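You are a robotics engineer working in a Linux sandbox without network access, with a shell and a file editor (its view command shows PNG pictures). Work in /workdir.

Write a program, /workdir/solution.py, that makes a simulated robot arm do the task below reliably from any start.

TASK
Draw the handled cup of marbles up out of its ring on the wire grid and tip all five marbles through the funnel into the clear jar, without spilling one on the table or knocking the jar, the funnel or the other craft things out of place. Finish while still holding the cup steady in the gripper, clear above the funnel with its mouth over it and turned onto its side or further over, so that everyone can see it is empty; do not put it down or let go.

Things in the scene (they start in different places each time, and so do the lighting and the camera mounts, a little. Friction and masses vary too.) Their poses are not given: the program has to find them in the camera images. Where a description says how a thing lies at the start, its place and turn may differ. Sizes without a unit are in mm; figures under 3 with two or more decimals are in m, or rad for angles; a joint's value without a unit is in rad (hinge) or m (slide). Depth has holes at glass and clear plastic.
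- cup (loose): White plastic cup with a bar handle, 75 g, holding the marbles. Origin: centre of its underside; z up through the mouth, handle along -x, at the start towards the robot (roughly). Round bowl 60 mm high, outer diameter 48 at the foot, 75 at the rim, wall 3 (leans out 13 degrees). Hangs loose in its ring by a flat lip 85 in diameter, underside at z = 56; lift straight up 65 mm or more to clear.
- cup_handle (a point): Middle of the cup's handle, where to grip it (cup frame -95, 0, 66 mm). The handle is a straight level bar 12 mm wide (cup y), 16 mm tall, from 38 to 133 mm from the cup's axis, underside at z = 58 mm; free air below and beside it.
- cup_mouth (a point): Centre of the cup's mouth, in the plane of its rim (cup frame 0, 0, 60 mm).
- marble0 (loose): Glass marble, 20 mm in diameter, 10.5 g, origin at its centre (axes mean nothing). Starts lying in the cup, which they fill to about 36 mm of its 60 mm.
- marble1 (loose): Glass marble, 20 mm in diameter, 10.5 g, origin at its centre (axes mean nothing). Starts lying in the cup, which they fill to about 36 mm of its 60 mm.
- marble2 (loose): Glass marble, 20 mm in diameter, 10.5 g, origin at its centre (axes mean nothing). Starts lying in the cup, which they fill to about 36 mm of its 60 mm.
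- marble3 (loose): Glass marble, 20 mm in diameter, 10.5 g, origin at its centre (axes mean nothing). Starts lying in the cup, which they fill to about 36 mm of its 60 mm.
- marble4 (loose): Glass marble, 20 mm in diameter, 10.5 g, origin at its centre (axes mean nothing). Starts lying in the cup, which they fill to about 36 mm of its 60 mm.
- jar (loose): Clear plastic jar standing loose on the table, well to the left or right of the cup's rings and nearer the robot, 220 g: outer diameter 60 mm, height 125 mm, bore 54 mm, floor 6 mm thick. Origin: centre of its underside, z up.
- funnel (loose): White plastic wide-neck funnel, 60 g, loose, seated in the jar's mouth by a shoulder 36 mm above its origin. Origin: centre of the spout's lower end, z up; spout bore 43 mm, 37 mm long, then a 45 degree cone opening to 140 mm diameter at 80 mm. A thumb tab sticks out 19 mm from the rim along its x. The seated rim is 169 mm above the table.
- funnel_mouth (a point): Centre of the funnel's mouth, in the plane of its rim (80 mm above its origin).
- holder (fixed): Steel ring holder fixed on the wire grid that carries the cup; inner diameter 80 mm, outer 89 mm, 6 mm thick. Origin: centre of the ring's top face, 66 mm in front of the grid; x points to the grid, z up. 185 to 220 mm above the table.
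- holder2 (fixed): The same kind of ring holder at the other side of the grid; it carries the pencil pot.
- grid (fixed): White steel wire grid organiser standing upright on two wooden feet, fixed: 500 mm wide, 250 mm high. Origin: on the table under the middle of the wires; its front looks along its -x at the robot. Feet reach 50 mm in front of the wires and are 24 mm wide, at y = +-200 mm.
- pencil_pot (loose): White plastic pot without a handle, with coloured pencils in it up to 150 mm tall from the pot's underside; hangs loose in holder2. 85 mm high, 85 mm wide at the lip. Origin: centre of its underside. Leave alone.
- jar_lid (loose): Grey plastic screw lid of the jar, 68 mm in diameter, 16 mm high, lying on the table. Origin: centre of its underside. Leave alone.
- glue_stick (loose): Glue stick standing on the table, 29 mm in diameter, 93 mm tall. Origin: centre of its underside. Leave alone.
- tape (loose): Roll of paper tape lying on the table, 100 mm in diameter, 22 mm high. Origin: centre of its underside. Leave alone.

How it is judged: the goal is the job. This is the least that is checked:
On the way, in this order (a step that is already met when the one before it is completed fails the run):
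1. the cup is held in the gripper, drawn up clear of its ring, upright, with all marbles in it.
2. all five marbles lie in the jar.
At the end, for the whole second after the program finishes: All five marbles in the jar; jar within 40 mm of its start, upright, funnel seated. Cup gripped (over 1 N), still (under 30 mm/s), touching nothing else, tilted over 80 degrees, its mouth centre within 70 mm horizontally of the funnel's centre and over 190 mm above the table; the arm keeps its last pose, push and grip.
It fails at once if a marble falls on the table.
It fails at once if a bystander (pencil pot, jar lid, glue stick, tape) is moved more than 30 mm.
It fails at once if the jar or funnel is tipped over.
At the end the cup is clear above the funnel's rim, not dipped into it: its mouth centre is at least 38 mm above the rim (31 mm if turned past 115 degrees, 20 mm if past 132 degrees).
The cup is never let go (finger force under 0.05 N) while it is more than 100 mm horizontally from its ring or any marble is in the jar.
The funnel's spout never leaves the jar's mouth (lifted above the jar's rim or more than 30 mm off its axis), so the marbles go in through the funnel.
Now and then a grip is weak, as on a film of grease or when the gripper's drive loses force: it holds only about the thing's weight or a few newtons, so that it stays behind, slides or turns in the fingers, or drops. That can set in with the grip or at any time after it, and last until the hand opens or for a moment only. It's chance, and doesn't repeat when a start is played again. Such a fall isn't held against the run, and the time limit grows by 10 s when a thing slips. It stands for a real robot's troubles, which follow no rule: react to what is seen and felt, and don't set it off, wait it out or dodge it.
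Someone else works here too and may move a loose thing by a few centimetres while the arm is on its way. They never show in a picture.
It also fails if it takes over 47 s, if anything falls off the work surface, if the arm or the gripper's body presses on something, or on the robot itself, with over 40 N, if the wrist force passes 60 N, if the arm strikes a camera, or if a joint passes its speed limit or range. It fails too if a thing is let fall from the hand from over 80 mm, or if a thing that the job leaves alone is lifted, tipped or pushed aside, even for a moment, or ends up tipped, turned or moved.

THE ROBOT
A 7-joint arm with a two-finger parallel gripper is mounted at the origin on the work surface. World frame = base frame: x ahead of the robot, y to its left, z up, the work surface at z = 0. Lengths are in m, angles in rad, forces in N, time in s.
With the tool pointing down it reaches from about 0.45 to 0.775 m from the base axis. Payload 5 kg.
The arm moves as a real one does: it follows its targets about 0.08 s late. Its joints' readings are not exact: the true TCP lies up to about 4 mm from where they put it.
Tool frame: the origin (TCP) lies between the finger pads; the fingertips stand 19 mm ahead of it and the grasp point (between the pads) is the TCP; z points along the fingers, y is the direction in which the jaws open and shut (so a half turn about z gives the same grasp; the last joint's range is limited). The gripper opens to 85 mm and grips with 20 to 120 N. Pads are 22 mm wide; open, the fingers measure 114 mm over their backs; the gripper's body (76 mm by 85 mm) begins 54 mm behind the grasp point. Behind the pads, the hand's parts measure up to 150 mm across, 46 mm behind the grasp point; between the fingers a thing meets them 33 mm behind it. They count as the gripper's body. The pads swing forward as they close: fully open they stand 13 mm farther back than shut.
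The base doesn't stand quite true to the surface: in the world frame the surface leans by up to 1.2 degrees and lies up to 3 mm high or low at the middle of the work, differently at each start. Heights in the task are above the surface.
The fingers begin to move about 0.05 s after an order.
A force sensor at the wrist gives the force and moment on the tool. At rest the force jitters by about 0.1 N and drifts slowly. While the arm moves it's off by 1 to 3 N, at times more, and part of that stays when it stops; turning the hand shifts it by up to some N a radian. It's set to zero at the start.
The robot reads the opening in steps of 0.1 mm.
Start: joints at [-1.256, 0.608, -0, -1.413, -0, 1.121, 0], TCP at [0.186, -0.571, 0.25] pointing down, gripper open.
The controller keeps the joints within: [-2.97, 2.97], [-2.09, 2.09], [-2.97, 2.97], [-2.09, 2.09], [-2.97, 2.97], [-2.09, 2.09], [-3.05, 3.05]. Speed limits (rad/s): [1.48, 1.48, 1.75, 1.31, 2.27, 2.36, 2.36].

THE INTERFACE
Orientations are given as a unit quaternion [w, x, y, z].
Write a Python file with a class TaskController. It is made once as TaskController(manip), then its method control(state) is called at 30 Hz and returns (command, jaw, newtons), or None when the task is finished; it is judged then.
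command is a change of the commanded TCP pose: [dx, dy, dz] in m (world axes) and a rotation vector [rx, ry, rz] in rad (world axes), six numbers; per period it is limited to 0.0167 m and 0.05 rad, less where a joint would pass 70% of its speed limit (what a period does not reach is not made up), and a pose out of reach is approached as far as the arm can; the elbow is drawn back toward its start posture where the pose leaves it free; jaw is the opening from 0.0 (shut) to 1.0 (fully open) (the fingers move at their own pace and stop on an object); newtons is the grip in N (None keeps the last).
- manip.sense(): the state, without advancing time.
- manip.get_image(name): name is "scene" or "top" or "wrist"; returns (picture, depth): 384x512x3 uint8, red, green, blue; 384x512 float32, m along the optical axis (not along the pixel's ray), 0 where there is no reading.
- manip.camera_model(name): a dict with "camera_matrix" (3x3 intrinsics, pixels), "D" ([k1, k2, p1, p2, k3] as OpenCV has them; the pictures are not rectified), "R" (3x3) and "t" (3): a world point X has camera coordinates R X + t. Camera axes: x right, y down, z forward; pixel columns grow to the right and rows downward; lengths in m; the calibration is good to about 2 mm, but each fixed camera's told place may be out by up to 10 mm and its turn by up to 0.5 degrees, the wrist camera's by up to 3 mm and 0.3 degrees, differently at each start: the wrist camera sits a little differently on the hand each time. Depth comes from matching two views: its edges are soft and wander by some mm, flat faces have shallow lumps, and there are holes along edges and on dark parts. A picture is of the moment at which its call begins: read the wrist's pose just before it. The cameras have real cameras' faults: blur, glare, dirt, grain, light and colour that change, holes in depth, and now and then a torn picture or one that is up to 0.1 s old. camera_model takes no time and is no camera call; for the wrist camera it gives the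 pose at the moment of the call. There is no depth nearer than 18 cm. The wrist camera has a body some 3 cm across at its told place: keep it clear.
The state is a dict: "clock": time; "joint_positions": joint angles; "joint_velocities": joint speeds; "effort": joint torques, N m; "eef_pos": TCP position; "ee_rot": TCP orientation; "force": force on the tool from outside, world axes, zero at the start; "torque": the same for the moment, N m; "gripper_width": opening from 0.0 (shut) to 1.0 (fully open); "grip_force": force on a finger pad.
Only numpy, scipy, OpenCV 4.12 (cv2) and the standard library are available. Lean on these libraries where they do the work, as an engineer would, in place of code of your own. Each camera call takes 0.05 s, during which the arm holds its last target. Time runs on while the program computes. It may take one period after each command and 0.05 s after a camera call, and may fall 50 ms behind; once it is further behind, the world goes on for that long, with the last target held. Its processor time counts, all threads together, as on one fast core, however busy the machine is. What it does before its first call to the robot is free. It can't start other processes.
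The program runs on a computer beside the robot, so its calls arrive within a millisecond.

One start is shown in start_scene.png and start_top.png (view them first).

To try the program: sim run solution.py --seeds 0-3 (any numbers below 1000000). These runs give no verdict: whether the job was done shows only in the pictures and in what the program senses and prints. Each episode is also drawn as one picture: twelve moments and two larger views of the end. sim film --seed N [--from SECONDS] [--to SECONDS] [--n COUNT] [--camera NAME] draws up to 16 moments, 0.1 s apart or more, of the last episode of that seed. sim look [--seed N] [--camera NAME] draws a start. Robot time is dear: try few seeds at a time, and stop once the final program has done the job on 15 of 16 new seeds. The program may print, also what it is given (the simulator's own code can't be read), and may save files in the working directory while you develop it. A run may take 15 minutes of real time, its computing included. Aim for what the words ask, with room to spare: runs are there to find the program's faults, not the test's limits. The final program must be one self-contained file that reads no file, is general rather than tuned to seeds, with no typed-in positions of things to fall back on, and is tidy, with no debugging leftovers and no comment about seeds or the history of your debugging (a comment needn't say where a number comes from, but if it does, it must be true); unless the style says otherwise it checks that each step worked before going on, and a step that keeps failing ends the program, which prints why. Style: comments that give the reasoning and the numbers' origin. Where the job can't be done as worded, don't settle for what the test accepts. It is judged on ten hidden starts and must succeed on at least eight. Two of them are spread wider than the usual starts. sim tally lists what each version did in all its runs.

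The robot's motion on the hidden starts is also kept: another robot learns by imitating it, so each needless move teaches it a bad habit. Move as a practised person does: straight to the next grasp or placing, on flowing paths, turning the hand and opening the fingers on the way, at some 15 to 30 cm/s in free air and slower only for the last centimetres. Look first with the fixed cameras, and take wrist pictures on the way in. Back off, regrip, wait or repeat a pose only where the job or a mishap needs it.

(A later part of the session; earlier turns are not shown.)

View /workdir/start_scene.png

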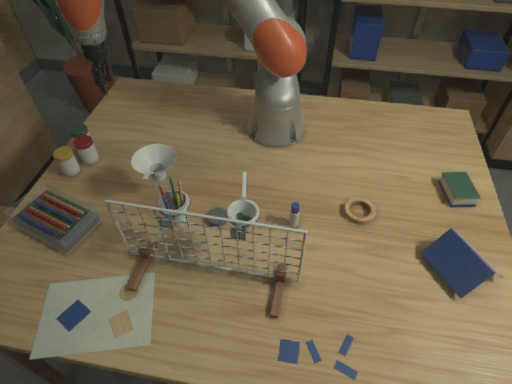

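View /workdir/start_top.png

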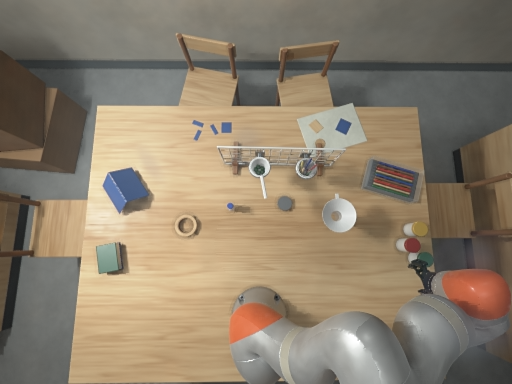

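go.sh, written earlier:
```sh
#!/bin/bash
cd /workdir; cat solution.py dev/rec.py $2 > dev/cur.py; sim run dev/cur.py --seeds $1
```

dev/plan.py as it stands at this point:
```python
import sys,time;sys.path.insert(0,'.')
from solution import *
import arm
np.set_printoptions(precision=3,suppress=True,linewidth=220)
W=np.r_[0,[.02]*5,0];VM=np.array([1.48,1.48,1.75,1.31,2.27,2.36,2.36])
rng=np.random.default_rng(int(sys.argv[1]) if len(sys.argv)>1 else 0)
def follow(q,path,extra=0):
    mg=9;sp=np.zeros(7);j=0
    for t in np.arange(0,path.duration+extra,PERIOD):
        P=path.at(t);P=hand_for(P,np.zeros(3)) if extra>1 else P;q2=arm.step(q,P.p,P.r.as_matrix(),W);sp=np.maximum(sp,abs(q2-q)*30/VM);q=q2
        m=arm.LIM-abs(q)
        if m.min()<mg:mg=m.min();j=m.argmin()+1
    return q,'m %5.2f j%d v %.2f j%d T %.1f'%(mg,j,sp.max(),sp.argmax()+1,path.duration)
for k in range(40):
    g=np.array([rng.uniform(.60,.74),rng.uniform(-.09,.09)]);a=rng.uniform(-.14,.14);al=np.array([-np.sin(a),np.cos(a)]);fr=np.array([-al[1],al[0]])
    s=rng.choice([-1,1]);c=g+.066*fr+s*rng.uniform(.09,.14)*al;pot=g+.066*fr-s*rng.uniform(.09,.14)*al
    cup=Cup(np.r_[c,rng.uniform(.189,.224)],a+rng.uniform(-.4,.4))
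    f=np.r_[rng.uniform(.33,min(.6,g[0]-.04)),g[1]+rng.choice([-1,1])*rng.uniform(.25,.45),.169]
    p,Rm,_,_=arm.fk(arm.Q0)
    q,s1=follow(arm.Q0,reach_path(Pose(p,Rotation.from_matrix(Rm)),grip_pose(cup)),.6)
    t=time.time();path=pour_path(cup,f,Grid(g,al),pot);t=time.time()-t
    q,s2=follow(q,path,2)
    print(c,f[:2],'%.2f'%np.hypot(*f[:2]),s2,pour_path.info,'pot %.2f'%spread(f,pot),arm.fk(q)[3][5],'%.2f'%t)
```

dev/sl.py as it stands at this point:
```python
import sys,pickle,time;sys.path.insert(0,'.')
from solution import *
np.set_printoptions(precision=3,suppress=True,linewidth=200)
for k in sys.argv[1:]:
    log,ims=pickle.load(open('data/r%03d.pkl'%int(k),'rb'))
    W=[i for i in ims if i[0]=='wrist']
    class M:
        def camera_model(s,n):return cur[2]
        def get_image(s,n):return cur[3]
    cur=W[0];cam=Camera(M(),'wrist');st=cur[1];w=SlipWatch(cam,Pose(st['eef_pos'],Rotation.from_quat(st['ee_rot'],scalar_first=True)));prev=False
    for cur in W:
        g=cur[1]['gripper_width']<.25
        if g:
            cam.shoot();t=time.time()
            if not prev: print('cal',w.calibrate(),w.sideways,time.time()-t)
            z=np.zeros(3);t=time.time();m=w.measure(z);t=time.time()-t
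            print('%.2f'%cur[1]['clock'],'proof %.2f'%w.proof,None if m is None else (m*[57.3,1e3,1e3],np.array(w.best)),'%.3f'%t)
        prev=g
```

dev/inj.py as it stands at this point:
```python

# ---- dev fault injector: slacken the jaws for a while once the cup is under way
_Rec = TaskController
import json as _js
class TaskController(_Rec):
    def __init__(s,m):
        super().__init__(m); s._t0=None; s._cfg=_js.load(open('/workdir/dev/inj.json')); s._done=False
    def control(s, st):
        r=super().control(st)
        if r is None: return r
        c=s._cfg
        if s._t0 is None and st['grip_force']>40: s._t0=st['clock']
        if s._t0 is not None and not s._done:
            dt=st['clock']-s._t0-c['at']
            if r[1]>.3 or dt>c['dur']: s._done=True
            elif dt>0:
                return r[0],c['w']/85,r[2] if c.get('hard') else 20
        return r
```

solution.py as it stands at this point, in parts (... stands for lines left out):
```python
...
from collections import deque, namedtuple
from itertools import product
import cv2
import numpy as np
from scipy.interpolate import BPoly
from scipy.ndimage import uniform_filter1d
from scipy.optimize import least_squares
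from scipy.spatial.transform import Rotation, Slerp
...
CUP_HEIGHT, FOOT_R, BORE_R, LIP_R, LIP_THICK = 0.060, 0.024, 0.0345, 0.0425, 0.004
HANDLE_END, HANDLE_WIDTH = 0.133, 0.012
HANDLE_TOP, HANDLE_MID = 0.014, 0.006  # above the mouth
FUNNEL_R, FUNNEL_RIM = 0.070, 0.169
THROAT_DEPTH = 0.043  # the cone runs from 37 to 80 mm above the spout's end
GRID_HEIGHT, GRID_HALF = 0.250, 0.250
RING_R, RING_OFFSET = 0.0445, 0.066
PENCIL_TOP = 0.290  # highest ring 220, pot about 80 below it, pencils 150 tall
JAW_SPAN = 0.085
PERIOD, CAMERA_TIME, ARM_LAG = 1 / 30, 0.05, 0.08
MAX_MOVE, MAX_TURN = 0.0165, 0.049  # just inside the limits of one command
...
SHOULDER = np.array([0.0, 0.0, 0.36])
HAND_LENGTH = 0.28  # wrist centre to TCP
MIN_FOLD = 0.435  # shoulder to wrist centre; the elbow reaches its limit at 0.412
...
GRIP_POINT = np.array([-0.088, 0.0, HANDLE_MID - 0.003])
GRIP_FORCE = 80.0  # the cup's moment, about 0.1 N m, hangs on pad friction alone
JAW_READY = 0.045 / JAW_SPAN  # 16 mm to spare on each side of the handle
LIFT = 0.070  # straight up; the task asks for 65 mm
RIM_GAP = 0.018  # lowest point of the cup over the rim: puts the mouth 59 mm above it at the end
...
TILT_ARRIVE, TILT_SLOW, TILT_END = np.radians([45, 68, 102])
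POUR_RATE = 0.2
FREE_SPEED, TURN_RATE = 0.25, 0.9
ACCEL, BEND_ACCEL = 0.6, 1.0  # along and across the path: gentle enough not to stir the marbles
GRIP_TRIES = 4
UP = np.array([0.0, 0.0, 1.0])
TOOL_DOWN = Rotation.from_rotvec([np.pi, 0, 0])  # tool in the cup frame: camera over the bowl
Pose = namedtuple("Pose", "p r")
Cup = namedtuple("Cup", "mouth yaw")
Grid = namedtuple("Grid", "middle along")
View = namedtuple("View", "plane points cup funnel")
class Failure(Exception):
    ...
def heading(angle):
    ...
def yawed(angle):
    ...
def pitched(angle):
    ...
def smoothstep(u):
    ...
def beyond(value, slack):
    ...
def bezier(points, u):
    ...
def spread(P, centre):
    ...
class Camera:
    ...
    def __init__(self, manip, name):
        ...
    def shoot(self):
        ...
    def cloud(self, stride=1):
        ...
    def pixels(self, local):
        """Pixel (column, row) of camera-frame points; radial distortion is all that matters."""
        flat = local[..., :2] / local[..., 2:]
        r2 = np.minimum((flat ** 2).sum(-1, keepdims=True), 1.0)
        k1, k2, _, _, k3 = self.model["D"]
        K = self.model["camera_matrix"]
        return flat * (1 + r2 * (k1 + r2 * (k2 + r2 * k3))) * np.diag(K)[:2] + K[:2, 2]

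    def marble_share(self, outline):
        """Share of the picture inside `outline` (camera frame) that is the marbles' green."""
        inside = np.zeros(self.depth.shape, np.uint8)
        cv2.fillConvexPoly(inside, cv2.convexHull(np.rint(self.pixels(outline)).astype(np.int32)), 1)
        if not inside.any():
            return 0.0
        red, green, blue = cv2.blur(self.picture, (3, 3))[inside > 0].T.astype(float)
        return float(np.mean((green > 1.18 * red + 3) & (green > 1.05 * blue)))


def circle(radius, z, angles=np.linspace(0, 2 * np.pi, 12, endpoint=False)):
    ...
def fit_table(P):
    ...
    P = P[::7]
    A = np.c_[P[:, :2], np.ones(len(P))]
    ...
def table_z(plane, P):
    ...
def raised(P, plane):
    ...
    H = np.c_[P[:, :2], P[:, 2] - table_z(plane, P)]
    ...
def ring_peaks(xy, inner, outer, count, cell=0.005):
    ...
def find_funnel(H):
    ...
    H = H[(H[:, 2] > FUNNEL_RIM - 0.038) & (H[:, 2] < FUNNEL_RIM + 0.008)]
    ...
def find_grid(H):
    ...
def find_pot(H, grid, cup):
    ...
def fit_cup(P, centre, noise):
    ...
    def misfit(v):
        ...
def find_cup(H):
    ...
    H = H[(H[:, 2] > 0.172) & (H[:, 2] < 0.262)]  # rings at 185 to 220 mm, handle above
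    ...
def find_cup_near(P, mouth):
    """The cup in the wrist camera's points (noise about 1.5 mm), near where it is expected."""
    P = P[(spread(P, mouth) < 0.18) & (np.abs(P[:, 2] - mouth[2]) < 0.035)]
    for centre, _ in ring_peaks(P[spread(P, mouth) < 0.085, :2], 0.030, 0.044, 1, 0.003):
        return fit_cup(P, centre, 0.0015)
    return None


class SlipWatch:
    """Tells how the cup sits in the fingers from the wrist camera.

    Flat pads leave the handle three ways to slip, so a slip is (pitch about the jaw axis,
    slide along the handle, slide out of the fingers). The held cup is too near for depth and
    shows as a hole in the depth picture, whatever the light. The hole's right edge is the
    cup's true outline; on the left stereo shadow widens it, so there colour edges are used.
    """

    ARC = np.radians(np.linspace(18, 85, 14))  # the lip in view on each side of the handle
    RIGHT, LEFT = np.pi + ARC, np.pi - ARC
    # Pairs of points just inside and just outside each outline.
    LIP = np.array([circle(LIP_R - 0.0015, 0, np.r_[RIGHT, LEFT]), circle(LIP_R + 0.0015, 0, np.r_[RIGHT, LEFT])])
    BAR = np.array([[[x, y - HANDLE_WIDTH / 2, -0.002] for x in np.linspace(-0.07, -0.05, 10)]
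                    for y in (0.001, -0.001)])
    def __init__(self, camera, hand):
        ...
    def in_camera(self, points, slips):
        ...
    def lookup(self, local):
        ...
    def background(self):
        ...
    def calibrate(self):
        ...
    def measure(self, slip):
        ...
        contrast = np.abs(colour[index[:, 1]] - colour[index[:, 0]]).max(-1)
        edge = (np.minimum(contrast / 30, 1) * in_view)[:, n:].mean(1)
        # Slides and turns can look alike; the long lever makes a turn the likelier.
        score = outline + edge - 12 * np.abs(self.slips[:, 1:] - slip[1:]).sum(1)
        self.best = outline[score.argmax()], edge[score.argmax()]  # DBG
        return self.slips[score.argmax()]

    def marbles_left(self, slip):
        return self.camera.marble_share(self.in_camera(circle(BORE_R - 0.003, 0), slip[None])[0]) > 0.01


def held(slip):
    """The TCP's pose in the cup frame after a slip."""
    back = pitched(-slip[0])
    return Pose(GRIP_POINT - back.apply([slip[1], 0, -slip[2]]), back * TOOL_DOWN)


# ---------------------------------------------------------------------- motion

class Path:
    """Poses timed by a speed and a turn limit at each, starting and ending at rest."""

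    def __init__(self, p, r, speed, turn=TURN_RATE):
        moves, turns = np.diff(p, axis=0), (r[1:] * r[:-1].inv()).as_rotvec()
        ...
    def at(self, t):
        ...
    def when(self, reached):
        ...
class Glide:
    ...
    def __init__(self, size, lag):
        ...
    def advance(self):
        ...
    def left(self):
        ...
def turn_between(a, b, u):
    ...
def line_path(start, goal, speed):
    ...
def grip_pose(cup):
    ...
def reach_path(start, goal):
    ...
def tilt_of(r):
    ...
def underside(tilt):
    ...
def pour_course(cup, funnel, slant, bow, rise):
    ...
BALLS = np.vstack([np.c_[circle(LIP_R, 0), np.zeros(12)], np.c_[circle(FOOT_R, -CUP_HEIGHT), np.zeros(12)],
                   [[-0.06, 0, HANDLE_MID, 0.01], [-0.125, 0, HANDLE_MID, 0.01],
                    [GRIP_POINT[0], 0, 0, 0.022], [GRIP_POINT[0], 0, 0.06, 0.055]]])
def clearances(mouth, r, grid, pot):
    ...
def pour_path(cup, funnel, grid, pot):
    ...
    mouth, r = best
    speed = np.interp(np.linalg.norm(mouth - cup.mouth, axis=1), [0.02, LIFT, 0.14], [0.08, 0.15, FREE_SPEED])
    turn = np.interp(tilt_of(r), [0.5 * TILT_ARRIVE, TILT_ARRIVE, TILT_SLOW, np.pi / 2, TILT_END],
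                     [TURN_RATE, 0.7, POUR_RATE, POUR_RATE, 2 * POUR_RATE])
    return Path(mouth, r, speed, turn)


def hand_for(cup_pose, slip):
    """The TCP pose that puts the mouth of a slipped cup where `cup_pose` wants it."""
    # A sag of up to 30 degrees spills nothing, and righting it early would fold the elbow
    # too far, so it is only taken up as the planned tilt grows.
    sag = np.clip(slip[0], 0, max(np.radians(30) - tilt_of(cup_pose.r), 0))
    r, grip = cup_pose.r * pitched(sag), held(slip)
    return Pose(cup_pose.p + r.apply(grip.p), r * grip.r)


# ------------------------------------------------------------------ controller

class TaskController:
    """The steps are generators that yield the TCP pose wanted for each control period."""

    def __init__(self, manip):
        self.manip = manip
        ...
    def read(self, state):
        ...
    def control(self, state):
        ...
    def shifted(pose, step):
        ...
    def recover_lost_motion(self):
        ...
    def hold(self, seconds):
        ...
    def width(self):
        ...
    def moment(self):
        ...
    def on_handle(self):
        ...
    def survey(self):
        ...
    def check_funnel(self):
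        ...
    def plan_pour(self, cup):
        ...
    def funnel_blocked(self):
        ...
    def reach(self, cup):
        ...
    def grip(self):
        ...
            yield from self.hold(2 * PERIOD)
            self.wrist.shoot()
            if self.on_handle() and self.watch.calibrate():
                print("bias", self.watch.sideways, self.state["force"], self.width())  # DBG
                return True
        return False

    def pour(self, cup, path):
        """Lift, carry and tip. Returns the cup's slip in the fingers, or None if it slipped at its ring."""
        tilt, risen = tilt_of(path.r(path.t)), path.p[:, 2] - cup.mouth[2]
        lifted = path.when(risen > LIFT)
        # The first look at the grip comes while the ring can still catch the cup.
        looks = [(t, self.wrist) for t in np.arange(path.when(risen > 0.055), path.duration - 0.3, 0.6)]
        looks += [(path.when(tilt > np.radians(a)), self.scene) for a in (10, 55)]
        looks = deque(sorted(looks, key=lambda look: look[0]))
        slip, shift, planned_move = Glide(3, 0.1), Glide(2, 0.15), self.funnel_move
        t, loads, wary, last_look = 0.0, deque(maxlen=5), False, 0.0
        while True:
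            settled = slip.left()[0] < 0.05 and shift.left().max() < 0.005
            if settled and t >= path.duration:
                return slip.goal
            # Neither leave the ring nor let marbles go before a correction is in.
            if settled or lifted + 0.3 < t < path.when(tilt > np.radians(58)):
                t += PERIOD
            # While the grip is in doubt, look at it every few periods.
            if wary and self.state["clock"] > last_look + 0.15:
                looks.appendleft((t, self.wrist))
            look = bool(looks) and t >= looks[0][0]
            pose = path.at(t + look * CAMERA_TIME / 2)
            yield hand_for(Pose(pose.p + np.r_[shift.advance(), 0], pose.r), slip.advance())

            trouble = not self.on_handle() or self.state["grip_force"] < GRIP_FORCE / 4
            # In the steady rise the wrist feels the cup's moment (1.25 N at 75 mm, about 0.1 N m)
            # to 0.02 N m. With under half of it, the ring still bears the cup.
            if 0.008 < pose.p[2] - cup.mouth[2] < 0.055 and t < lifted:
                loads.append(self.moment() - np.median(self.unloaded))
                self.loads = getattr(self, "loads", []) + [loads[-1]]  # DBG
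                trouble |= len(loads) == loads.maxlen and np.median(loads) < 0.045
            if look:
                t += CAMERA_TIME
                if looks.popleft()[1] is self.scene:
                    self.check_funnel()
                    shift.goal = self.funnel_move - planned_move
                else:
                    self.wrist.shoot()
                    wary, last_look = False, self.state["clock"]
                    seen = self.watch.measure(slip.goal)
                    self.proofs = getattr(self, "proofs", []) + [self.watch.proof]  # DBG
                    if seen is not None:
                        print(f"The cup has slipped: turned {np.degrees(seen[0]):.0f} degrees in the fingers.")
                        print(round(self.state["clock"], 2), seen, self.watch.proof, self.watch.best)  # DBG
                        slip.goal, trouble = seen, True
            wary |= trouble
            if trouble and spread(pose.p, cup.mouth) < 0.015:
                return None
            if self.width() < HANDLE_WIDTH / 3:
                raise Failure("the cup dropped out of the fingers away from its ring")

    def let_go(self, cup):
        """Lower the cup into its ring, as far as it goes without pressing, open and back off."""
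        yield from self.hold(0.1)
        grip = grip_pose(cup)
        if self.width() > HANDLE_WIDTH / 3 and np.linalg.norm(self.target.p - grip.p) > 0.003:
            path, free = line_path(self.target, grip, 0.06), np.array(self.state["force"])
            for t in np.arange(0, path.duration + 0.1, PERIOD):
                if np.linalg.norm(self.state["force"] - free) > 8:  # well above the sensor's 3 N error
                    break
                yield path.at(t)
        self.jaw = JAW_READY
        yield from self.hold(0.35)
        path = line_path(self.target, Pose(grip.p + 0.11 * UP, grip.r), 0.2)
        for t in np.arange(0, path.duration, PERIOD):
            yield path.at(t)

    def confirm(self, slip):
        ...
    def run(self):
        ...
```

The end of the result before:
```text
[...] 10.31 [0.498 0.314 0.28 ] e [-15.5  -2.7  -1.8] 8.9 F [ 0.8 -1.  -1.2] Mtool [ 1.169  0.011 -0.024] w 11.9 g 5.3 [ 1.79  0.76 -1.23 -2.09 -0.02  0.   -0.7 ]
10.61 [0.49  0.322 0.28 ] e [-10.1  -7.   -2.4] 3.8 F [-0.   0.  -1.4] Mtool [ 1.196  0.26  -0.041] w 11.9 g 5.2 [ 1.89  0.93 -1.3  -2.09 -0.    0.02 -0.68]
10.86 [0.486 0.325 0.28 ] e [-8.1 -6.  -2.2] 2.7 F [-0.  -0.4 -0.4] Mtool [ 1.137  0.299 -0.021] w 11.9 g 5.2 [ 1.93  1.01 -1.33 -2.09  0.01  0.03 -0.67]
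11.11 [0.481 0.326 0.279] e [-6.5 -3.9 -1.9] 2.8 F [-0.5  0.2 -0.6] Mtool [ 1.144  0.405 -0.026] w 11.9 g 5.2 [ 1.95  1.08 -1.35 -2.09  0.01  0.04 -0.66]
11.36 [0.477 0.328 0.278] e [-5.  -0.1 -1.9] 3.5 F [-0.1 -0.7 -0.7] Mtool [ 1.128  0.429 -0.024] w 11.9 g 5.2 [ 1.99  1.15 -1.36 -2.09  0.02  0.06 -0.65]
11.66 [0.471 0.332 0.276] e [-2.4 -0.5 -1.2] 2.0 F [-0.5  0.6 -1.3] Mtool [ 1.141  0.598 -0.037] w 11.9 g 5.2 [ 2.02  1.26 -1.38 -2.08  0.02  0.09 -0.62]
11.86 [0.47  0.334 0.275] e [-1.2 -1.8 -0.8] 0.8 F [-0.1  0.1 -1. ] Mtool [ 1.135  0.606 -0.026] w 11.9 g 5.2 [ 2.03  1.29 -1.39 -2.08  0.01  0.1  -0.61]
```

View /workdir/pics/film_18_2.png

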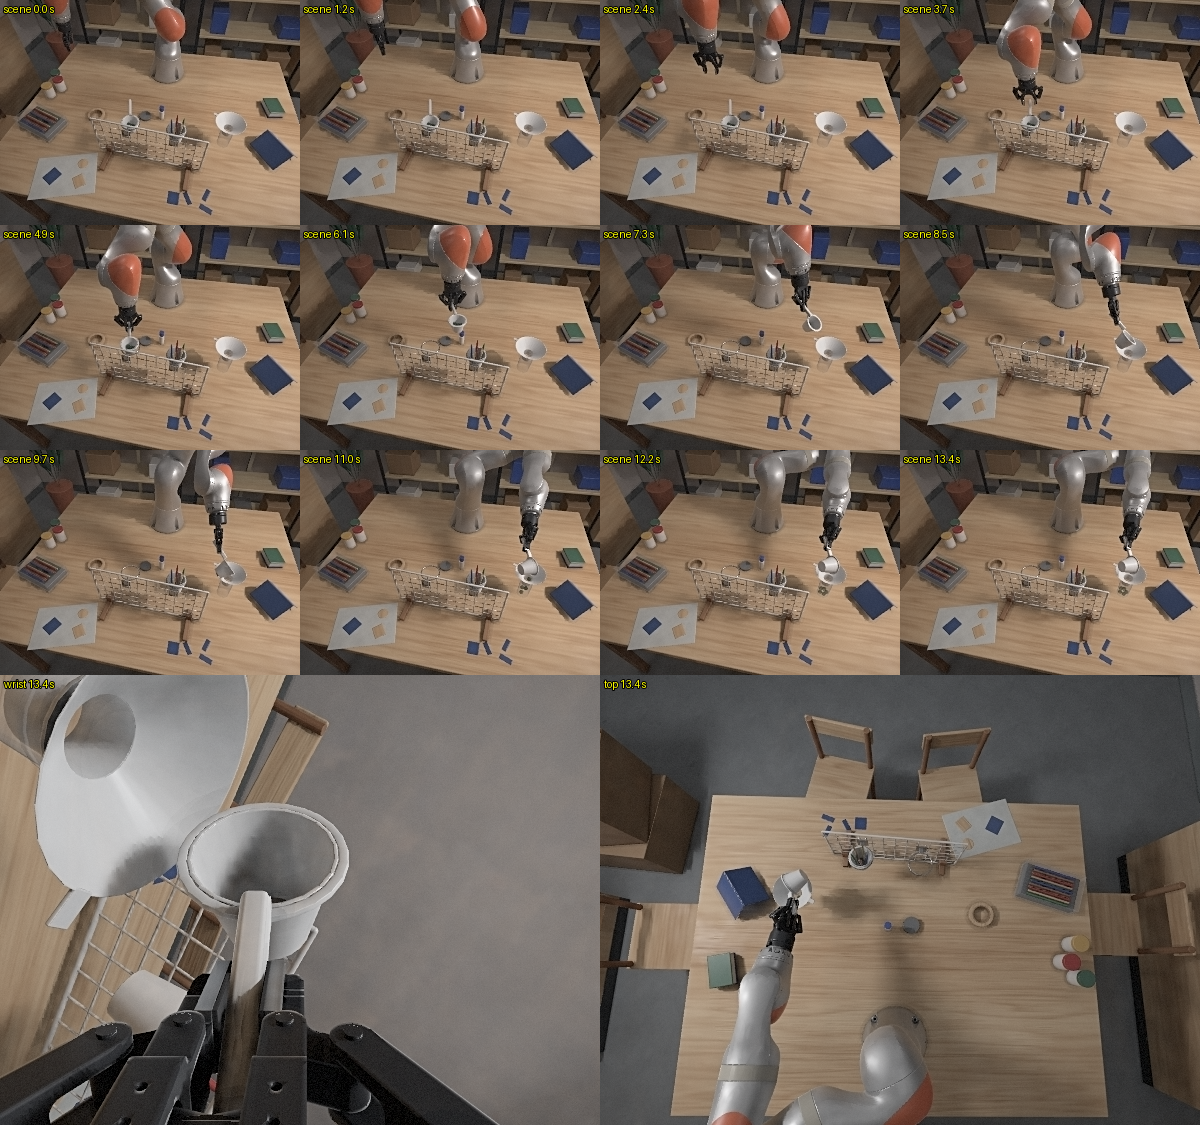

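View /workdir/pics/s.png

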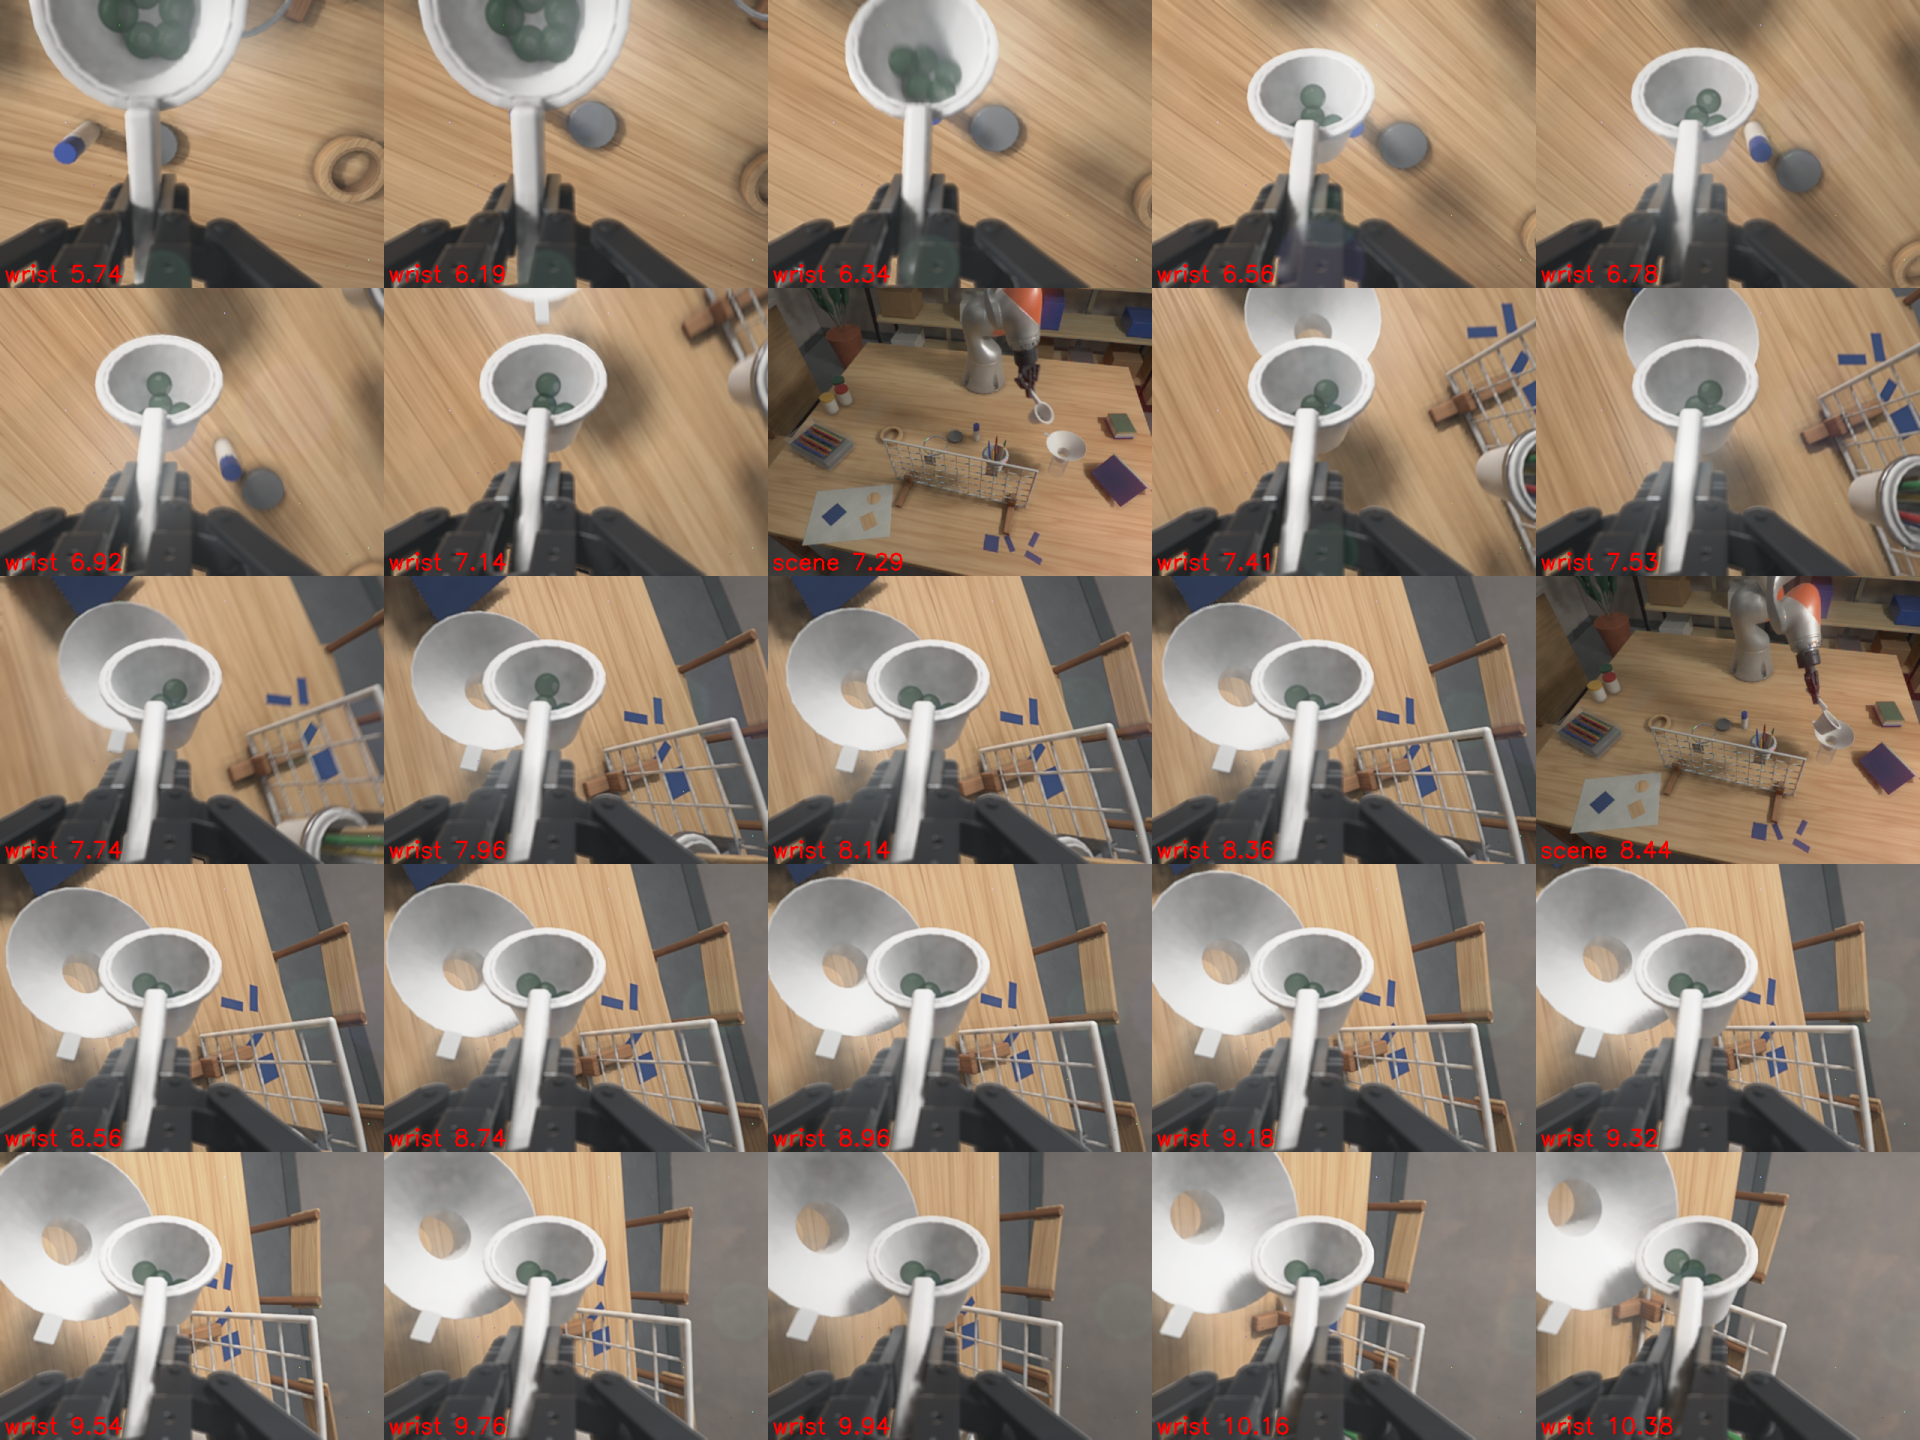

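```bash
cd /workdir; python - <<'E'
s=open('solution.py').read()
a=s.index("    ARC = np.radians");b=s.index("    def marbles_left")
s=s[:a]+'''    ARC = np.radians(np.linspace(20, 160, 22))  # round the lip from the handle
    RIGHT, BOTH = np.pi + ARC, np.r_[np.pi + ARC, np.pi - ARC]
    # Points just inside and just outside the lip, and the same for the handle's right edge.
    LIP = np.array([circle(LIP_R - 0.0015, 0, BOTH), circle(LIP_R + 0.0015, 0, BOTH)])
    BAR = np.array([[[x, y - HANDLE_WIDTH / 2, -0.002] for x in np.linspace(-0.07, -0.05, 10)]
                    for y in (0.001, -0.001)])
    # Free, the cup hangs at about 65 degrees, with its centre of mass under the pads.
    SLIPS = np.array(list(product(np.radians(np.arange(-24, 67, 3)),
                                  np.arange(-16, 17, 2) / 1000, np.arange(0, 17, 4) / 1000)))

    def __init__(self, camera, hand):
        self.camera = camera
        R = camera.model["R"]
        self.turn = R @ (hand.r * TOOL_DOWN.inv()).as_matrix()  # unslipped cup axes to camera axes
        self.tcp = R @ hand.p + camera.model["t"]
        self.sideways, self.outlines = 0.0, None

    def in_camera(self, points, slips):
        """Cup-frame points in the camera frame, one set per slip."""
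        arms = (points.reshape(-1, 3) - GRIP_POINT) @ pitched(-slips[:, 0]).as_matrix()
        slides = np.c_[slips[:, 1], np.full(len(slips), self.sideways), -slips[:, 2]]
        local = (arms + slides[:, None]) @ self.turn.T + self.tcp
        return local.reshape(len(slips), *points.shape)

    def project(self, local):
        """Flat pixel indices, whether they are in view, and the depth expected there."""
        u, v = np.moveaxis(np.rint(self.camera.pixels(local)).astype(int), -1, 0)
        in_view = (u >= 0) & (u < 512) & (v >= 0) & (v < 384)
        return np.clip(v, 0, 383) * 512 + np.clip(u, 0, 511), in_view, local[..., 2]

    def background(self, projected):
        """1 where the camera sees something well behind the projected point, else 0."""
        index, in_view, depth = projected
        return 1.0 * (in_view & (self.camera.depth.ravel()[index] > depth + 0.04))

    def calibrate(self):
        """Find the handle's edge right after gripping; returns whether it is there.

        The pads centre the handle, so any sideways offset is the camera's mounting error.
        Its other errors cancel, because the same camera aimed the grip.
        """
        self.sideways, self.outlines = 0.0, None
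        offsets = np.linspace(-0.006, 0.006, 25)
        local = self.in_camera(self.BAR, np.zeros((1, 3))) + np.outer(offsets, self.turn[:, 1])[:, None, None]
        far = self.background(self.project(local))
        score = (far[:, 1] - far[:, 0]).mean(1)
        if score.max() < 0.3:
            return False
        self.sideways = np.mean(offsets[score > 0.8 * score.max()])
        return True

    def match(self, outlines):
        """How well each projected lip fits the picture: up to 1 from depth and 1 from colour."""
        index, in_view, n = outlines[0], outlines[1].all(1), len(self.ARC)
        far = self.background(outlines)
        colour = cv2.blur(self.camera.picture, (3, 3)).reshape(-1, 3).astype(np.int16)
        contrast = np.minimum(np.abs(colour[index[:, 1]] - colour[index[:, 0]]).max(-1) / 30, 1)
        edge = (far[:, 1, :n] - far[:, 0, :n]) * in_view[:, :n]
        spill = far[:, 0] * in_view  # background inside the lip speaks against it on either side
        # Half of the lip is in view when nothing has slipped; less than that earns less.
        count = np.maximum(in_view.sum(1), n)
        return (2 * edge.sum(1) + (contrast * in_view).sum(1) - spill.sum(1)) / count

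    def measure(self, slip):
        """The slip in the latest picture, if it is clearly not `slip` any more; else None."""
        # Clutter only ever adds holes, so background inside the expected lip is proof of a
        # first slip. Once the cup has slipped it may also swing back, so a better fit will do.
        inside = self.project(self.in_camera(circle(LIP_R - 0.002, 0, self.RIGHT), slip[None]))
        proven = self.background(inside).sum() > 0.35 * inside[1].sum()
        self.proof = self.background(inside).sum() / max(1, inside[1].sum())  # DBG
        if not proven and not slip.any():
            return None
        if self.outlines is None:
            self.outlines = self.project(self.in_camera(self.LIP, self.SLIPS))
        # Slides and turns can look alike; the long lever makes a turn the likelier.
        score = self.match(self.outlines) - 12 * np.abs(self.SLIPS[:, 1:] - slip[1:]).sum(1)
        known = self.match(self.project(self.in_camera(self.LIP, slip[None])))[0]
        self.best = score.max(), known  # DBG
        return self.SLIPS[score.argmax()] if score.max() > max(known + 0.3, 0.6) else None

'''+s[b:]
a=s.index("def hand_for");b=s.index("# ------------------------------------------------------------------ controller")
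s=s[:a]+'''def hand_for(planned, axis, slip):
    """The TCP pose that brings the mouth and tilt of a slipped cup to the planned ones.

    Turning the hand back to right a sagging cup would fold the elbow past its limit, and the
    sag alone spills nothing. So the hand keeps its course and only tips less about `axis`:
    with sag s and hand tilt h, cos(tilt) = cos(s) cos(h) - sin(s) axis_y sin(h).
    """
    tilt = tilt_of(planned.r)
    a, b = np.cos(slip[0]), np.sin(slip[0]) * axis[1]
    hand_tilt = np.arccos(np.clip(np.cos(tilt) / np.hypot(a, b), -1, 1)) - np.arctan2(b, a)
    r = planned.r * Rotation.from_rotvec((np.clip(hand_tilt, 0, tilt + 0.1) - tilt) * axis)
    mouth = pitched(slip[0]).apply(-GRIP_POINT) + [slip[1], 0, -slip[2]]  # from the TCP
    return Pose(planned.p - r.apply(mouth), r * TOOL_DOWN)


'''+s[b:]
a=s.index("def held(");b=s.index("# ---------------------------------------------------------------------- motion")
s=s[:a]+s[b:]
a=s.index("    def pour(self");b=s.index("    def let_go")
s=s[:a]+'''    def pour(self, cup, path):
        """Lift, carry and tip. Returns how the cup has slipped, or None if it did so over its ring."""
        turns = path.r(path.t)
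        tilt, risen = tilt_of(turns), path.p[:, 2] - cup.mouth[2]
        axis = (turns[-2].inv() * turns[-1]).as_rotvec()
        axis /= np.linalg.norm(axis)
        lifted = path.when(risen > LIFT)
        # The first look at the grip comes while the ring can still catch the cup. The funnel
        # is looked at as the cup nears it, and again before any marble can roll.
        looks = [(t, self.wrist) for t in np.arange(path.when(risen > 0.055), path.duration - 0.3, 0.55)]
        looks += [(path.when(tilt > np.radians(a)), self.scene) for a in (10, 55)]
        looks = deque(sorted(looks, key=lambda look: look[0]))
        slip, shift, pace = Glide(3, 0.1), Glide(2, 0.15), Glide(1, 0.06)
        planned_move = self.funnel_move
        t, loads, weak, last_look, last_change = 0.0, deque(maxlen=5), False, 0.0, -np.inf
        while True:
            # Ease to a halt while the cup is still moving in the fingers, and let no marble
            # go before the hand has caught up with a moved funnel.
            now = self.state["clock"]
            swinging = now < last_change + 0.5
            chasing = shift.left().max() > 0.005 and t > path.when(tilt > np.radians(58))
            if t >= path.duration and not (swinging or chasing):
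                return slip.goal
            pace.goal[0] = swinging or chasing
            rate = 1 - pace.advance()[0]
            t += rate * PERIOD
            if swinging and now > last_look + 0.15:
                looks.appendleft((t, self.wrist))
            look = bool(looks) and t >= looks[0][0]
            pose = path.at(t + look * rate * CAMERA_TIME / 2)
            yield hand_for(Pose(pose.p + np.r_[shift.advance(), 0], pose.r), axis, slip.advance())

            was_weak, weak = weak, not self.on_handle() or self.state["grip_force"] < GRIP_FORCE / 4
            trouble = weak and not was_weak
            # In the steady rise the wrist feels the cup's moment (1.25 N at 75 mm, about 0.1 N m)
            # to 0.02 N m. With well under half of it, the ring still bears the cup.
            if 0.008 < pose.p[2] - cup.mouth[2] < 0.055 and t < lifted:
                loads.append(self.moment() - np.median(self.unloaded))
                self.loads = getattr(self, "loads", []) + [loads[-1]]  # DBG
                trouble |= len(loads) == loads.maxlen and np.median(loads) < 0.038
            if look:
                t += rate * CAMERA_TIME
                if looks.popleft()[1] is self.scene:
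                    self.check_funnel()
                    shift.goal = self.funnel_move - planned_move
                else:
                    self.wrist.shoot()
                    last_look = self.state["clock"]
                    seen = self.watch.measure(slip.goal)
                    self.proofs = getattr(self, "proofs", []) + [self.watch.proof]  # DBG
                    if seen is not None:
                        print(f"The cup has slipped: it is turned {np.degrees(seen[0]):.0f} degrees in the fingers.")
                        print(round(self.state["clock"], 2), seen, self.watch.proof, self.watch.best)  # DBG
                        slip.goal, trouble = seen, True
            if trouble:
                last_change = self.state["clock"]
                if spread(pose.p, cup.mouth) < 0.015:
                    return None
            if self.width() < HANDLE_WIDTH / 3:
                raise Failure("the cup dropped out of the fingers away from its ring")

'''+s[b:]
open('solution.py','w').write(s)
s=open('dev/plan.py').read()
s=s.replace("P=hand_for(P,np.zeros(3)) if extra>1 else P;","P=hand_for(P,AX,SL*min(1,max(0,t-1.3)/.5)) if extra>1 else P;").replace("    q,s2=follow","    tu=path.r(path.t);AX=(tu[-2].inv()*tu[-1]).as_rotvec();AX/=np.linalg.norm(AX);SL=np.array([np.radians(float(sys.argv[2])),0,0])\n    q,s2=follow")
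open('dev/plan.py','w').write(s)
s=open('dev/sl.py').read()
s=s.replace("z=np.zeros(3);t=time.time();m=w.measure(z);","z=np.zeros(3) if not prev else (z if m is None else m);t=time.time();w.best=0;m=w.measure(z);").replace("None if m is None else (m*[57.3,1e3,1e3],np.array(w.best))","None if m is None else m*[57.3,1e3,1e3],np.array(w.best)")
open('dev/sl.py','w').write(s)
E
python dev/sl.py 6 | paste - -; for d in 25 55; do python dev/plan.py 0 $d | cut -c38-62 | paste - - - - -; echo; done
```

```text
cal True -0.0005000000000000001 0.0015861988067626953	4.41 proof 0.00 None 0 0.001
5.12 proof 0.00 None 0 0.000	5.74 proof 0.00 None 0 0.000
6.19 proof 0.00 None 0 0.000	6.34 proof 0.36 [30.002 -4.     0.   ] [1.944 0.464] 0.208
6.56 proof 0.67 [54.004 -4.     0.   ] [ 1.795 -0.289] 0.014	6.78 proof 0.00 None [1.773 1.773] 0.014
6.92 proof 0.00 None [1.75 1.75] 0.014	7.14 proof 0.00 None [1.764 1.764] 0.015
7.41 proof 0.09 [54.004 -6.     0.   ] [1.481 1.014] 0.015	7.53 proof 0.00 None [1.773 1.773] 0.014
7.74 proof 0.45 [60.004 -4.     0.   ] [1.562 0.226] 0.014	7.96 proof 0.00 None [1.59  1.398] 0.014
8.14 proof 0.00 None [1.628 1.619] 0.014	8.36 proof 0.00 None [1.639 1.635] 0.014
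8.56 proof 0.00 None [1.633 1.577] 0.014	8.74 proof 0.00 None [1.693 1.609] 0.014
8.96 proof 0.00 None [1.65  1.625] 0.014	9.18 proof 0.00 None [1.683 1.531] 0.013
9.32 proof 0.00 None [1.577 1.577] 0.014	9.54 proof 0.00 None [1.553 1.527] 0.016
9.76 proof 0.00 None [1.547 1.547] 0.015	9.94 proof 0.00 None [1.608 1.608] 0.015
10.16 proof 0.00 None [1.368 1.368] 0.014	10.38 proof 0.00 None [1.493 1.493] 0.014
10.53 proof 0.00 None [1.244 1.18 ] 0.014	10.74 proof 0.00 None [1.385 1.322] 0.015
10.96 proof 0.00 None [1.472 1.254] 0.015	11.14 proof 0.00 None [1.342 1.215] 0.015
11.36 proof 0.00 [57.004 -8.     0.   ] [1.432 1.052] 0.015	11.57 proof 0.00 None [1.542 1.542] 0.014
11.93 proof 0.00 None [1.541 1.541] 0.014	
m  0.46 j4 v 0.83 j1 T 7.	 0.31 j4 v 0.84 j1 T 7.3 	.19 j4 v 0.90 j1 T 6.3 [6	.44 j6 v 0.80 j1 T 6.2 [6	 0.19 j4 v 0.85 j1 T 7.5 
m  0.21 j4 v 0.72 j1 T 7.	.16 j4 v 0.74 j7 T 6.2 [6	 0.33 j4 v 0.76 j1 T 7.3 	 0.20 j4 v 0.90 j1 T 7.5 	 0.44 j4 v 0.64 j1 T 7.4 
 0.16 j4 v 0.94 j7 T 7.5 	m  0.45 j6 v 0.74 j1 T 6.	 0.18 j4 v 0.57 j7 T 7.4 	 0.19 j4 v 0.81 j1 T 7.4 	 0.24 j4 v 0.88 j1 T 7.5 
 0.18 j4 v 0.79 j1 T 7.0 	 0.29 j4 v 0.85 j1 T 7.3 	m  0.30 j4 v 0.80 j1 T 6.	 0.33 j4 v 0.90 j1 T 7.2 	m  0.30 j4 v 0.69 j1 T 6.
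 0.24 j4 v 0.84 j1 T 7.3 	.30 j4 v 0.80 j1 T 6.9 [6	m  0.43 j6 v 0.82 j1 T 6.	.42 j6 v 0.90 j1 T 6.8 [6	 0.16 j4 v 0.89 j7 T 7.6 
 0.16 j4 v 0.82 j1 T 7.7 	 0.27 j4 v 0.80 j1 T 6.7 	 0.36 j4 v 0.74 j4 T 7.8 	m  0.30 j4 v 0.72 j1 T 6.	m  0.46 j4 v 0.71 j1 T 7.
 0.43 j4 v 0.86 j1 T 7.0 	 0.24 j4 v 0.84 j1 T 7.4 	 0.19 j4 v 0.84 j1 T 7.2 	 0.30 j4 v 0.92 j1 T 7.3 	.20 j4 v 0.87 j1 T 6.8 [6
.17 j4 v 0.78 j7 T 6.4 [6	 0.29 j4 v 0.79 j1 T 6.9 	.40 j4 v 0.80 j1 T 6.7 [6	m  0.34 j4 v 0.75 j1 T 6.	 0.23 j4 v 0.91 j1 T 7.4 

m  0.46 j4 v 0.54 j4 T 7.	 0.41 j4 v 0.50 j1 T 7.3 	.19 j4 v 0.51 j1 T 6.3 [6	.49 j6 v 0.49 j1 T 6.2 [6	 0.31 j4 v 0.50 j1 T 7.5 
m  0.29 j4 v 0.48 j7 T 7.	.24 j4 v 0.49 j7 T 6.2 [6	 0.37 j4 v 0.58 j4 T 7.3 	 0.32 j4 v 0.53 j1 T 7.5 	 0.46 j4 v 0.67 j4 T 7.4 
 0.26 j4 v 0.48 j1 T 7.5 	m  0.50 j6 v 0.48 j1 T 6.	 0.24 j4 v 0.34 j2 T 7.4 	 0.31 j4 v 0.55 j4 T 7.4 	 0.31 j4 v 0.51 j1 T 7.5 
 0.18 j4 v 0.50 j1 T 7.0 	 0.34 j4 v 0.49 j1 T 7.3 	m  0.30 j4 v 0.56 j4 T 6.	 0.45 j4 v 0.51 j1 T 7.2 	m  0.30 j4 v 0.62 j4 T 6.
 0.27 j4 v 0.48 j1 T 7.3 	.30 j4 v 0.60 j4 T 6.9 [6	m  0.49 j6 v 0.46 j1 T 6.	.47 j4 v 0.51 j1 T 6.8 [6	 0.24 j4 v 0.49 j7 T 7.6 
 0.29 j4 v 0.49 j1 T 7.7 	 0.36 j4 v 0.47 j1 T 6.7 	 0.39 j4 v 1.09 j4 T 7.8 	m  0.39 j4 v 0.47 j1 T 6.	m  0.46 j4 v 0.58 j4 T 7.
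 0.46 j4 v 0.45 j1 T 7.0 	 0.24 j4 v 0.51 j1 T 7.4 	 0.28 j4 v 0.50 j1 T 7.2 	 0.42 j4 v 0.49 j1 T 7.3 	.20 j4 v 0.56 j4 T 6.8 [6
.25 j4 v 0.47 j7 T 6.4 [6	 0.40 j4 v 0.47 j1 T 6.9 	.40 j4 v 0.52 j1 T 6.7 [6	m  0.34 j4 v 0.61 j4 T 6.	 0.36 j4 v 0.53 j1 T 7.4
```

```bash
cd /workdir; python - <<'E'
s=open('solution.py').read()
s=s.replace('''        """Pixel (column, row) of camera-frame points; radial distortion is all that matters."""
        flat = local[..., :2] / local[..., 2:]
        r2 = np.minimum((flat ** 2).sum(-1, keepdims=True), 1.0)
        k1, k2, _, _, k3 = self.model["D"]
        K = self.model["camera_matrix"]
        return flat * (1 + r2 * (k1 + r2 * (k2 + r2 * k3))) * np.diag(K)[:2] + K[:2, 2]
''','''        """Pixel columns and rows of camera-frame points.

        cv2.projectPoints also works out Jacobians, too slow for the many outlines tried here.
        The tangential distortion is a fraction of a pixel and is left out.
        """
        x, y = local[..., 0] / local[..., 2], local[..., 1] / local[..., 2]
        r2 = np.minimum(x * x + y * y, 1.0)  # the polynomial folds back far outside the view
        k1, k2, _, _, k3 = self.model["D"]
        scale, K = 1 + r2 * (k1 + r2 * (k2 + r2 * k3)), self.model["camera_matrix"]
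        return (np.rint(K[0, 0] * scale * x + K[0, 2]).astype(np.int32),
                np.rint(K[1, 1] * scale * y + K[1, 2]).astype(np.int32))
''')
s=s.replace("cv2.convexHull(np.rint(self.pixels(outline)).astype(np.int32))","cv2.convexHull(np.column_stack(self.pixels(outline)))")
s=s.replace("u, v = np.moveaxis(np.rint(self.camera.pixels(local)).astype(int), -1, 0)","u, v = self.camera.pixels(local)")
s=s.replace('''    RIGHT, BOTH = np.pi + ARC, np.r_[np.pi + ARC, np.pi - ARC]
''','''    BOTH = np.r_[np.pi + ARC, np.pi - ARC]  # right of the handle, then left
    # The lip's right flank, which is the first part to draw back when the cup sags.
    FLANK = circle(LIP_R - 0.0018, 0, np.pi + np.radians(np.linspace(60, 90, 30)))
''')
s=s.replace("self.in_camera(circle(LIP_R - 0.002, 0, self.RIGHT), slip[None])","self.in_camera(self.FLANK, slip[None])")
open('solution.py','w').write(s)
E
python dev/sl.py 6 | head -8;  python dev/sl.py 0 1 2 3 4 5 | awk '{print $3}' | sort | uniq -c
cat > /tmp/p.py <<'E'
s=open('/workdir/dev/inj.py').read()
s=s.replace("s._cfg=_js.load(open('/workdir/dev/inj.json'));","s._cfg=None;").replace("        c=s._cfg\n","""        if s._cfg is None:
            L=_js.load(open('/workdir/dev/inj.json'));k=0
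            while True:
                try: _os.close(_os.open('/workdir/data/lock%d'%k,_os.O_CREAT|_os.O_EXCL));break
                except FileExistsError: k+=1
            s._cfg=L[k%len(L)];print('INJECT',s._cfg)
        c=s._cfg
""")
open('/workdir/dev/inj.py','w').write(s)
E
python /tmp/p.py; rm -f data/lock*
echo '[{"at":1.0,"dur":30,"w":11.9},{"at":1.3,"dur":30,"w":11.9},{"at":1.9,"dur":0.2,"w":11.9},{"at":3.2,"dur":30,"w":11.9}]' > dev/inj.json; dev/go.sh 6-9 dev/inj.py | grep -v "^    wrist\|funnel [0-9]"
```

```text
cal True -0.0005000000000000001 0.001149892807006836
4.41 proof 0.00 None 0 0.000
5.12 proof 0.00 None 0 0.000
5.74 proof 0.00 None 0 0.000
6.19 proof 0.00 None 0 0.000
6.34 proof 0.90 [30.002 -4.     0.   ] [1.944 0.464] 0.503
6.56 proof 1.00 [54.004 -4.     0.   ] [ 1.795 -0.289] 0.009
6.78 proof 0.00 None [1.773 1.773] 0.010
      1 -0.00025
      1 -0.0005000000000000001
      1 -0.00075
      2 0.0
     81 0.00
      1 0.0002500000000000002
      1 0.002
seed 6: ran (20.03 s, 0.12 s of it while the program computed)
  peaks (forces smoothed over 0.04 s; joint_speed as a share of its limit): {'wrist_N': 4.22, 'joint_speed': 0.46}
  printed:
    INJECT {'at': 1.0, 'dur': 30, 'w': 11.9}
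    plan [0.4841 0.245  0.1726] [60.     0.     0.     0.018  0.146  0.507] 2 6.7
    bias -0.001 [-1.2427 -0.2302  2.4502] 0.01065585480093677
    The grip did not hold; setting the cup down to grip again.
    plan [0.4834 0.2437 0.1728] [60.     0.     0.     0.019  0.146  0.506] 2 6.7
    bias -0.001 [-0.9644  0.2078  2.5461] 0.01065585480093677
    throat 0.0
    lost [ 0.     -0.      0.0001  0.      0.      0.    ] loads 0.071 0.087 proof 0.00
    Done: the cup is empty and the funnel is clear.
    rec 10
seed 7: ran (19.58 s, 0.05 s of it while the program computed)
  peaks (forces smoothed over 0.04 s; joint_speed as a share of its limit): {'wrist_N': 20.81, 'joint_speed': 0.61}
  printed:
    INJECT {'at': 1.3, 'dur': 30, 'w': 11.9}
    plan [0.3656 0.3631 0.1745] [60.     0.05   0.     0.019  0.048  0.437] 2 7.2
    bias 0.001 [-1.1719 -0.0487  2.3687] 0.01076135831381733
    The grip did not hold; setting the cup down to grip again.
    plan [0.3666 0.3632 0.1747] [60.     0.05   0.     0.019  0.048  0.438] 2 7.2
    bias 0.001 [-0.95   -0.1083  2.265 ] 0.01076135831381733
    throat 0.0
    lost [ 0.0006 -0.0086 -0.0012  0.0396  0.0319 -0.0043] loads 0.083 0.092 proof 0.00
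    Done: the cup is empty and the funnel is clear.
    rec 9
seed 8: ran (14.64 s, 0.12 s of it while the program computed)
  peaks (forces smoothed over 0.04 s; joint_speed as a share of its limit): {'wrist_N': 5.45, 'joint_speed': 0.52}
  printed:
    INJECT {'at': 1.9, 'dur': 0.2, 'w': 11.9}
    plan [0.3241 0.3695 0.1679] [60.     0.     0.     0.018  0.117  0.454] 2 7.1
    bias 0.00075 [-0.2261  0.1958  2.5448] 0.01076135831381733
    The cup has slipped: it is turned 51 degrees in the fingers.
    7.38 [ 0.8901 -0.004   0.    ] 1.0 (np.float64(1.8459393939393942), np.float64(-0.6151515151515151))
    throat 0.0
    lost [ 0.     -0.     -0.0001  0.      0.      0.    ] loads 0.086 0.102 proof 1.00
    Done: the cup is empty and the funnel is clear.
    rec 7
seed 9: ran (16.37 s, 0.07 s of it while the program computed)
  peaks (forces smoothed over 0.04 s; joint_speed as a share of its limit): {'wrist_N': 4.45, 'joint_speed': 0.68}
  printed:
    INJECT {'at': 3.2, 'dur': 30, 'w': 11.9}
    plan [0.3723 0.225  0.1676] [10.     0.     0.     0.018  0.145  0.464] 2 7.4
    bias -0.0014999999999999998 [-0.728  -0.2414  2.6648] 0.01076135831381733
    The cup has slipped: it is turned 36 degrees in the fingers.
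    8.91 [ 0.6283 -0.002   0.    ] 1.0 (np.float64(1.9551666666666667), np.float64(0.3106060606060606))
    The cup has slipped: it is turned 36 degrees in the fingers.
    9.12 [ 0.6283 -0.006   0.004 ] 0.0 (np.float64(1.7941515151515148), np.float64(0.8300000000000001))
    The cup has slipped: it is turned 42 degrees in the fingers.
    9.56 [ 0.733 -0.004  0.004] 0.0 (np.float64(1.7335757575757578), np.float64(0.7378787878787879))
    The cup has slipped: it is turned 51 degrees in the fingers.
    9.78 [ 0.8901 -0.004   0.    ] 0.3333333333333333 (np.float64(1.5497272727272726), np.float64(-0.13787878787878788))
    The cup has slipped: it is turned 51 degrees in the fingers.
    9.99 [ 0.8901 -0.006   0.004 ] 0.06666666666666667 (np.float64(1.6954242424242427), np.float64(1.1356060606060607))
    throat 0.0
    lost [ 0.      0.      0.     -0.0089 -0.002   0.    ] loads 0.071 0.090 proof 1.00
    Done: the cup is empty and the funnel is clear.
    rec 8
seed 6 drawn, picture: /workdir/pics/film_22_6.png
seed 7 drawn, picture: /workdir/pics/film_22_7.png
seed 8 drawn, picture: /workdir/pics/film_22_8.png
seed 9 drawn, picture: /workdir/pics/film_22_9.png
4 run
```

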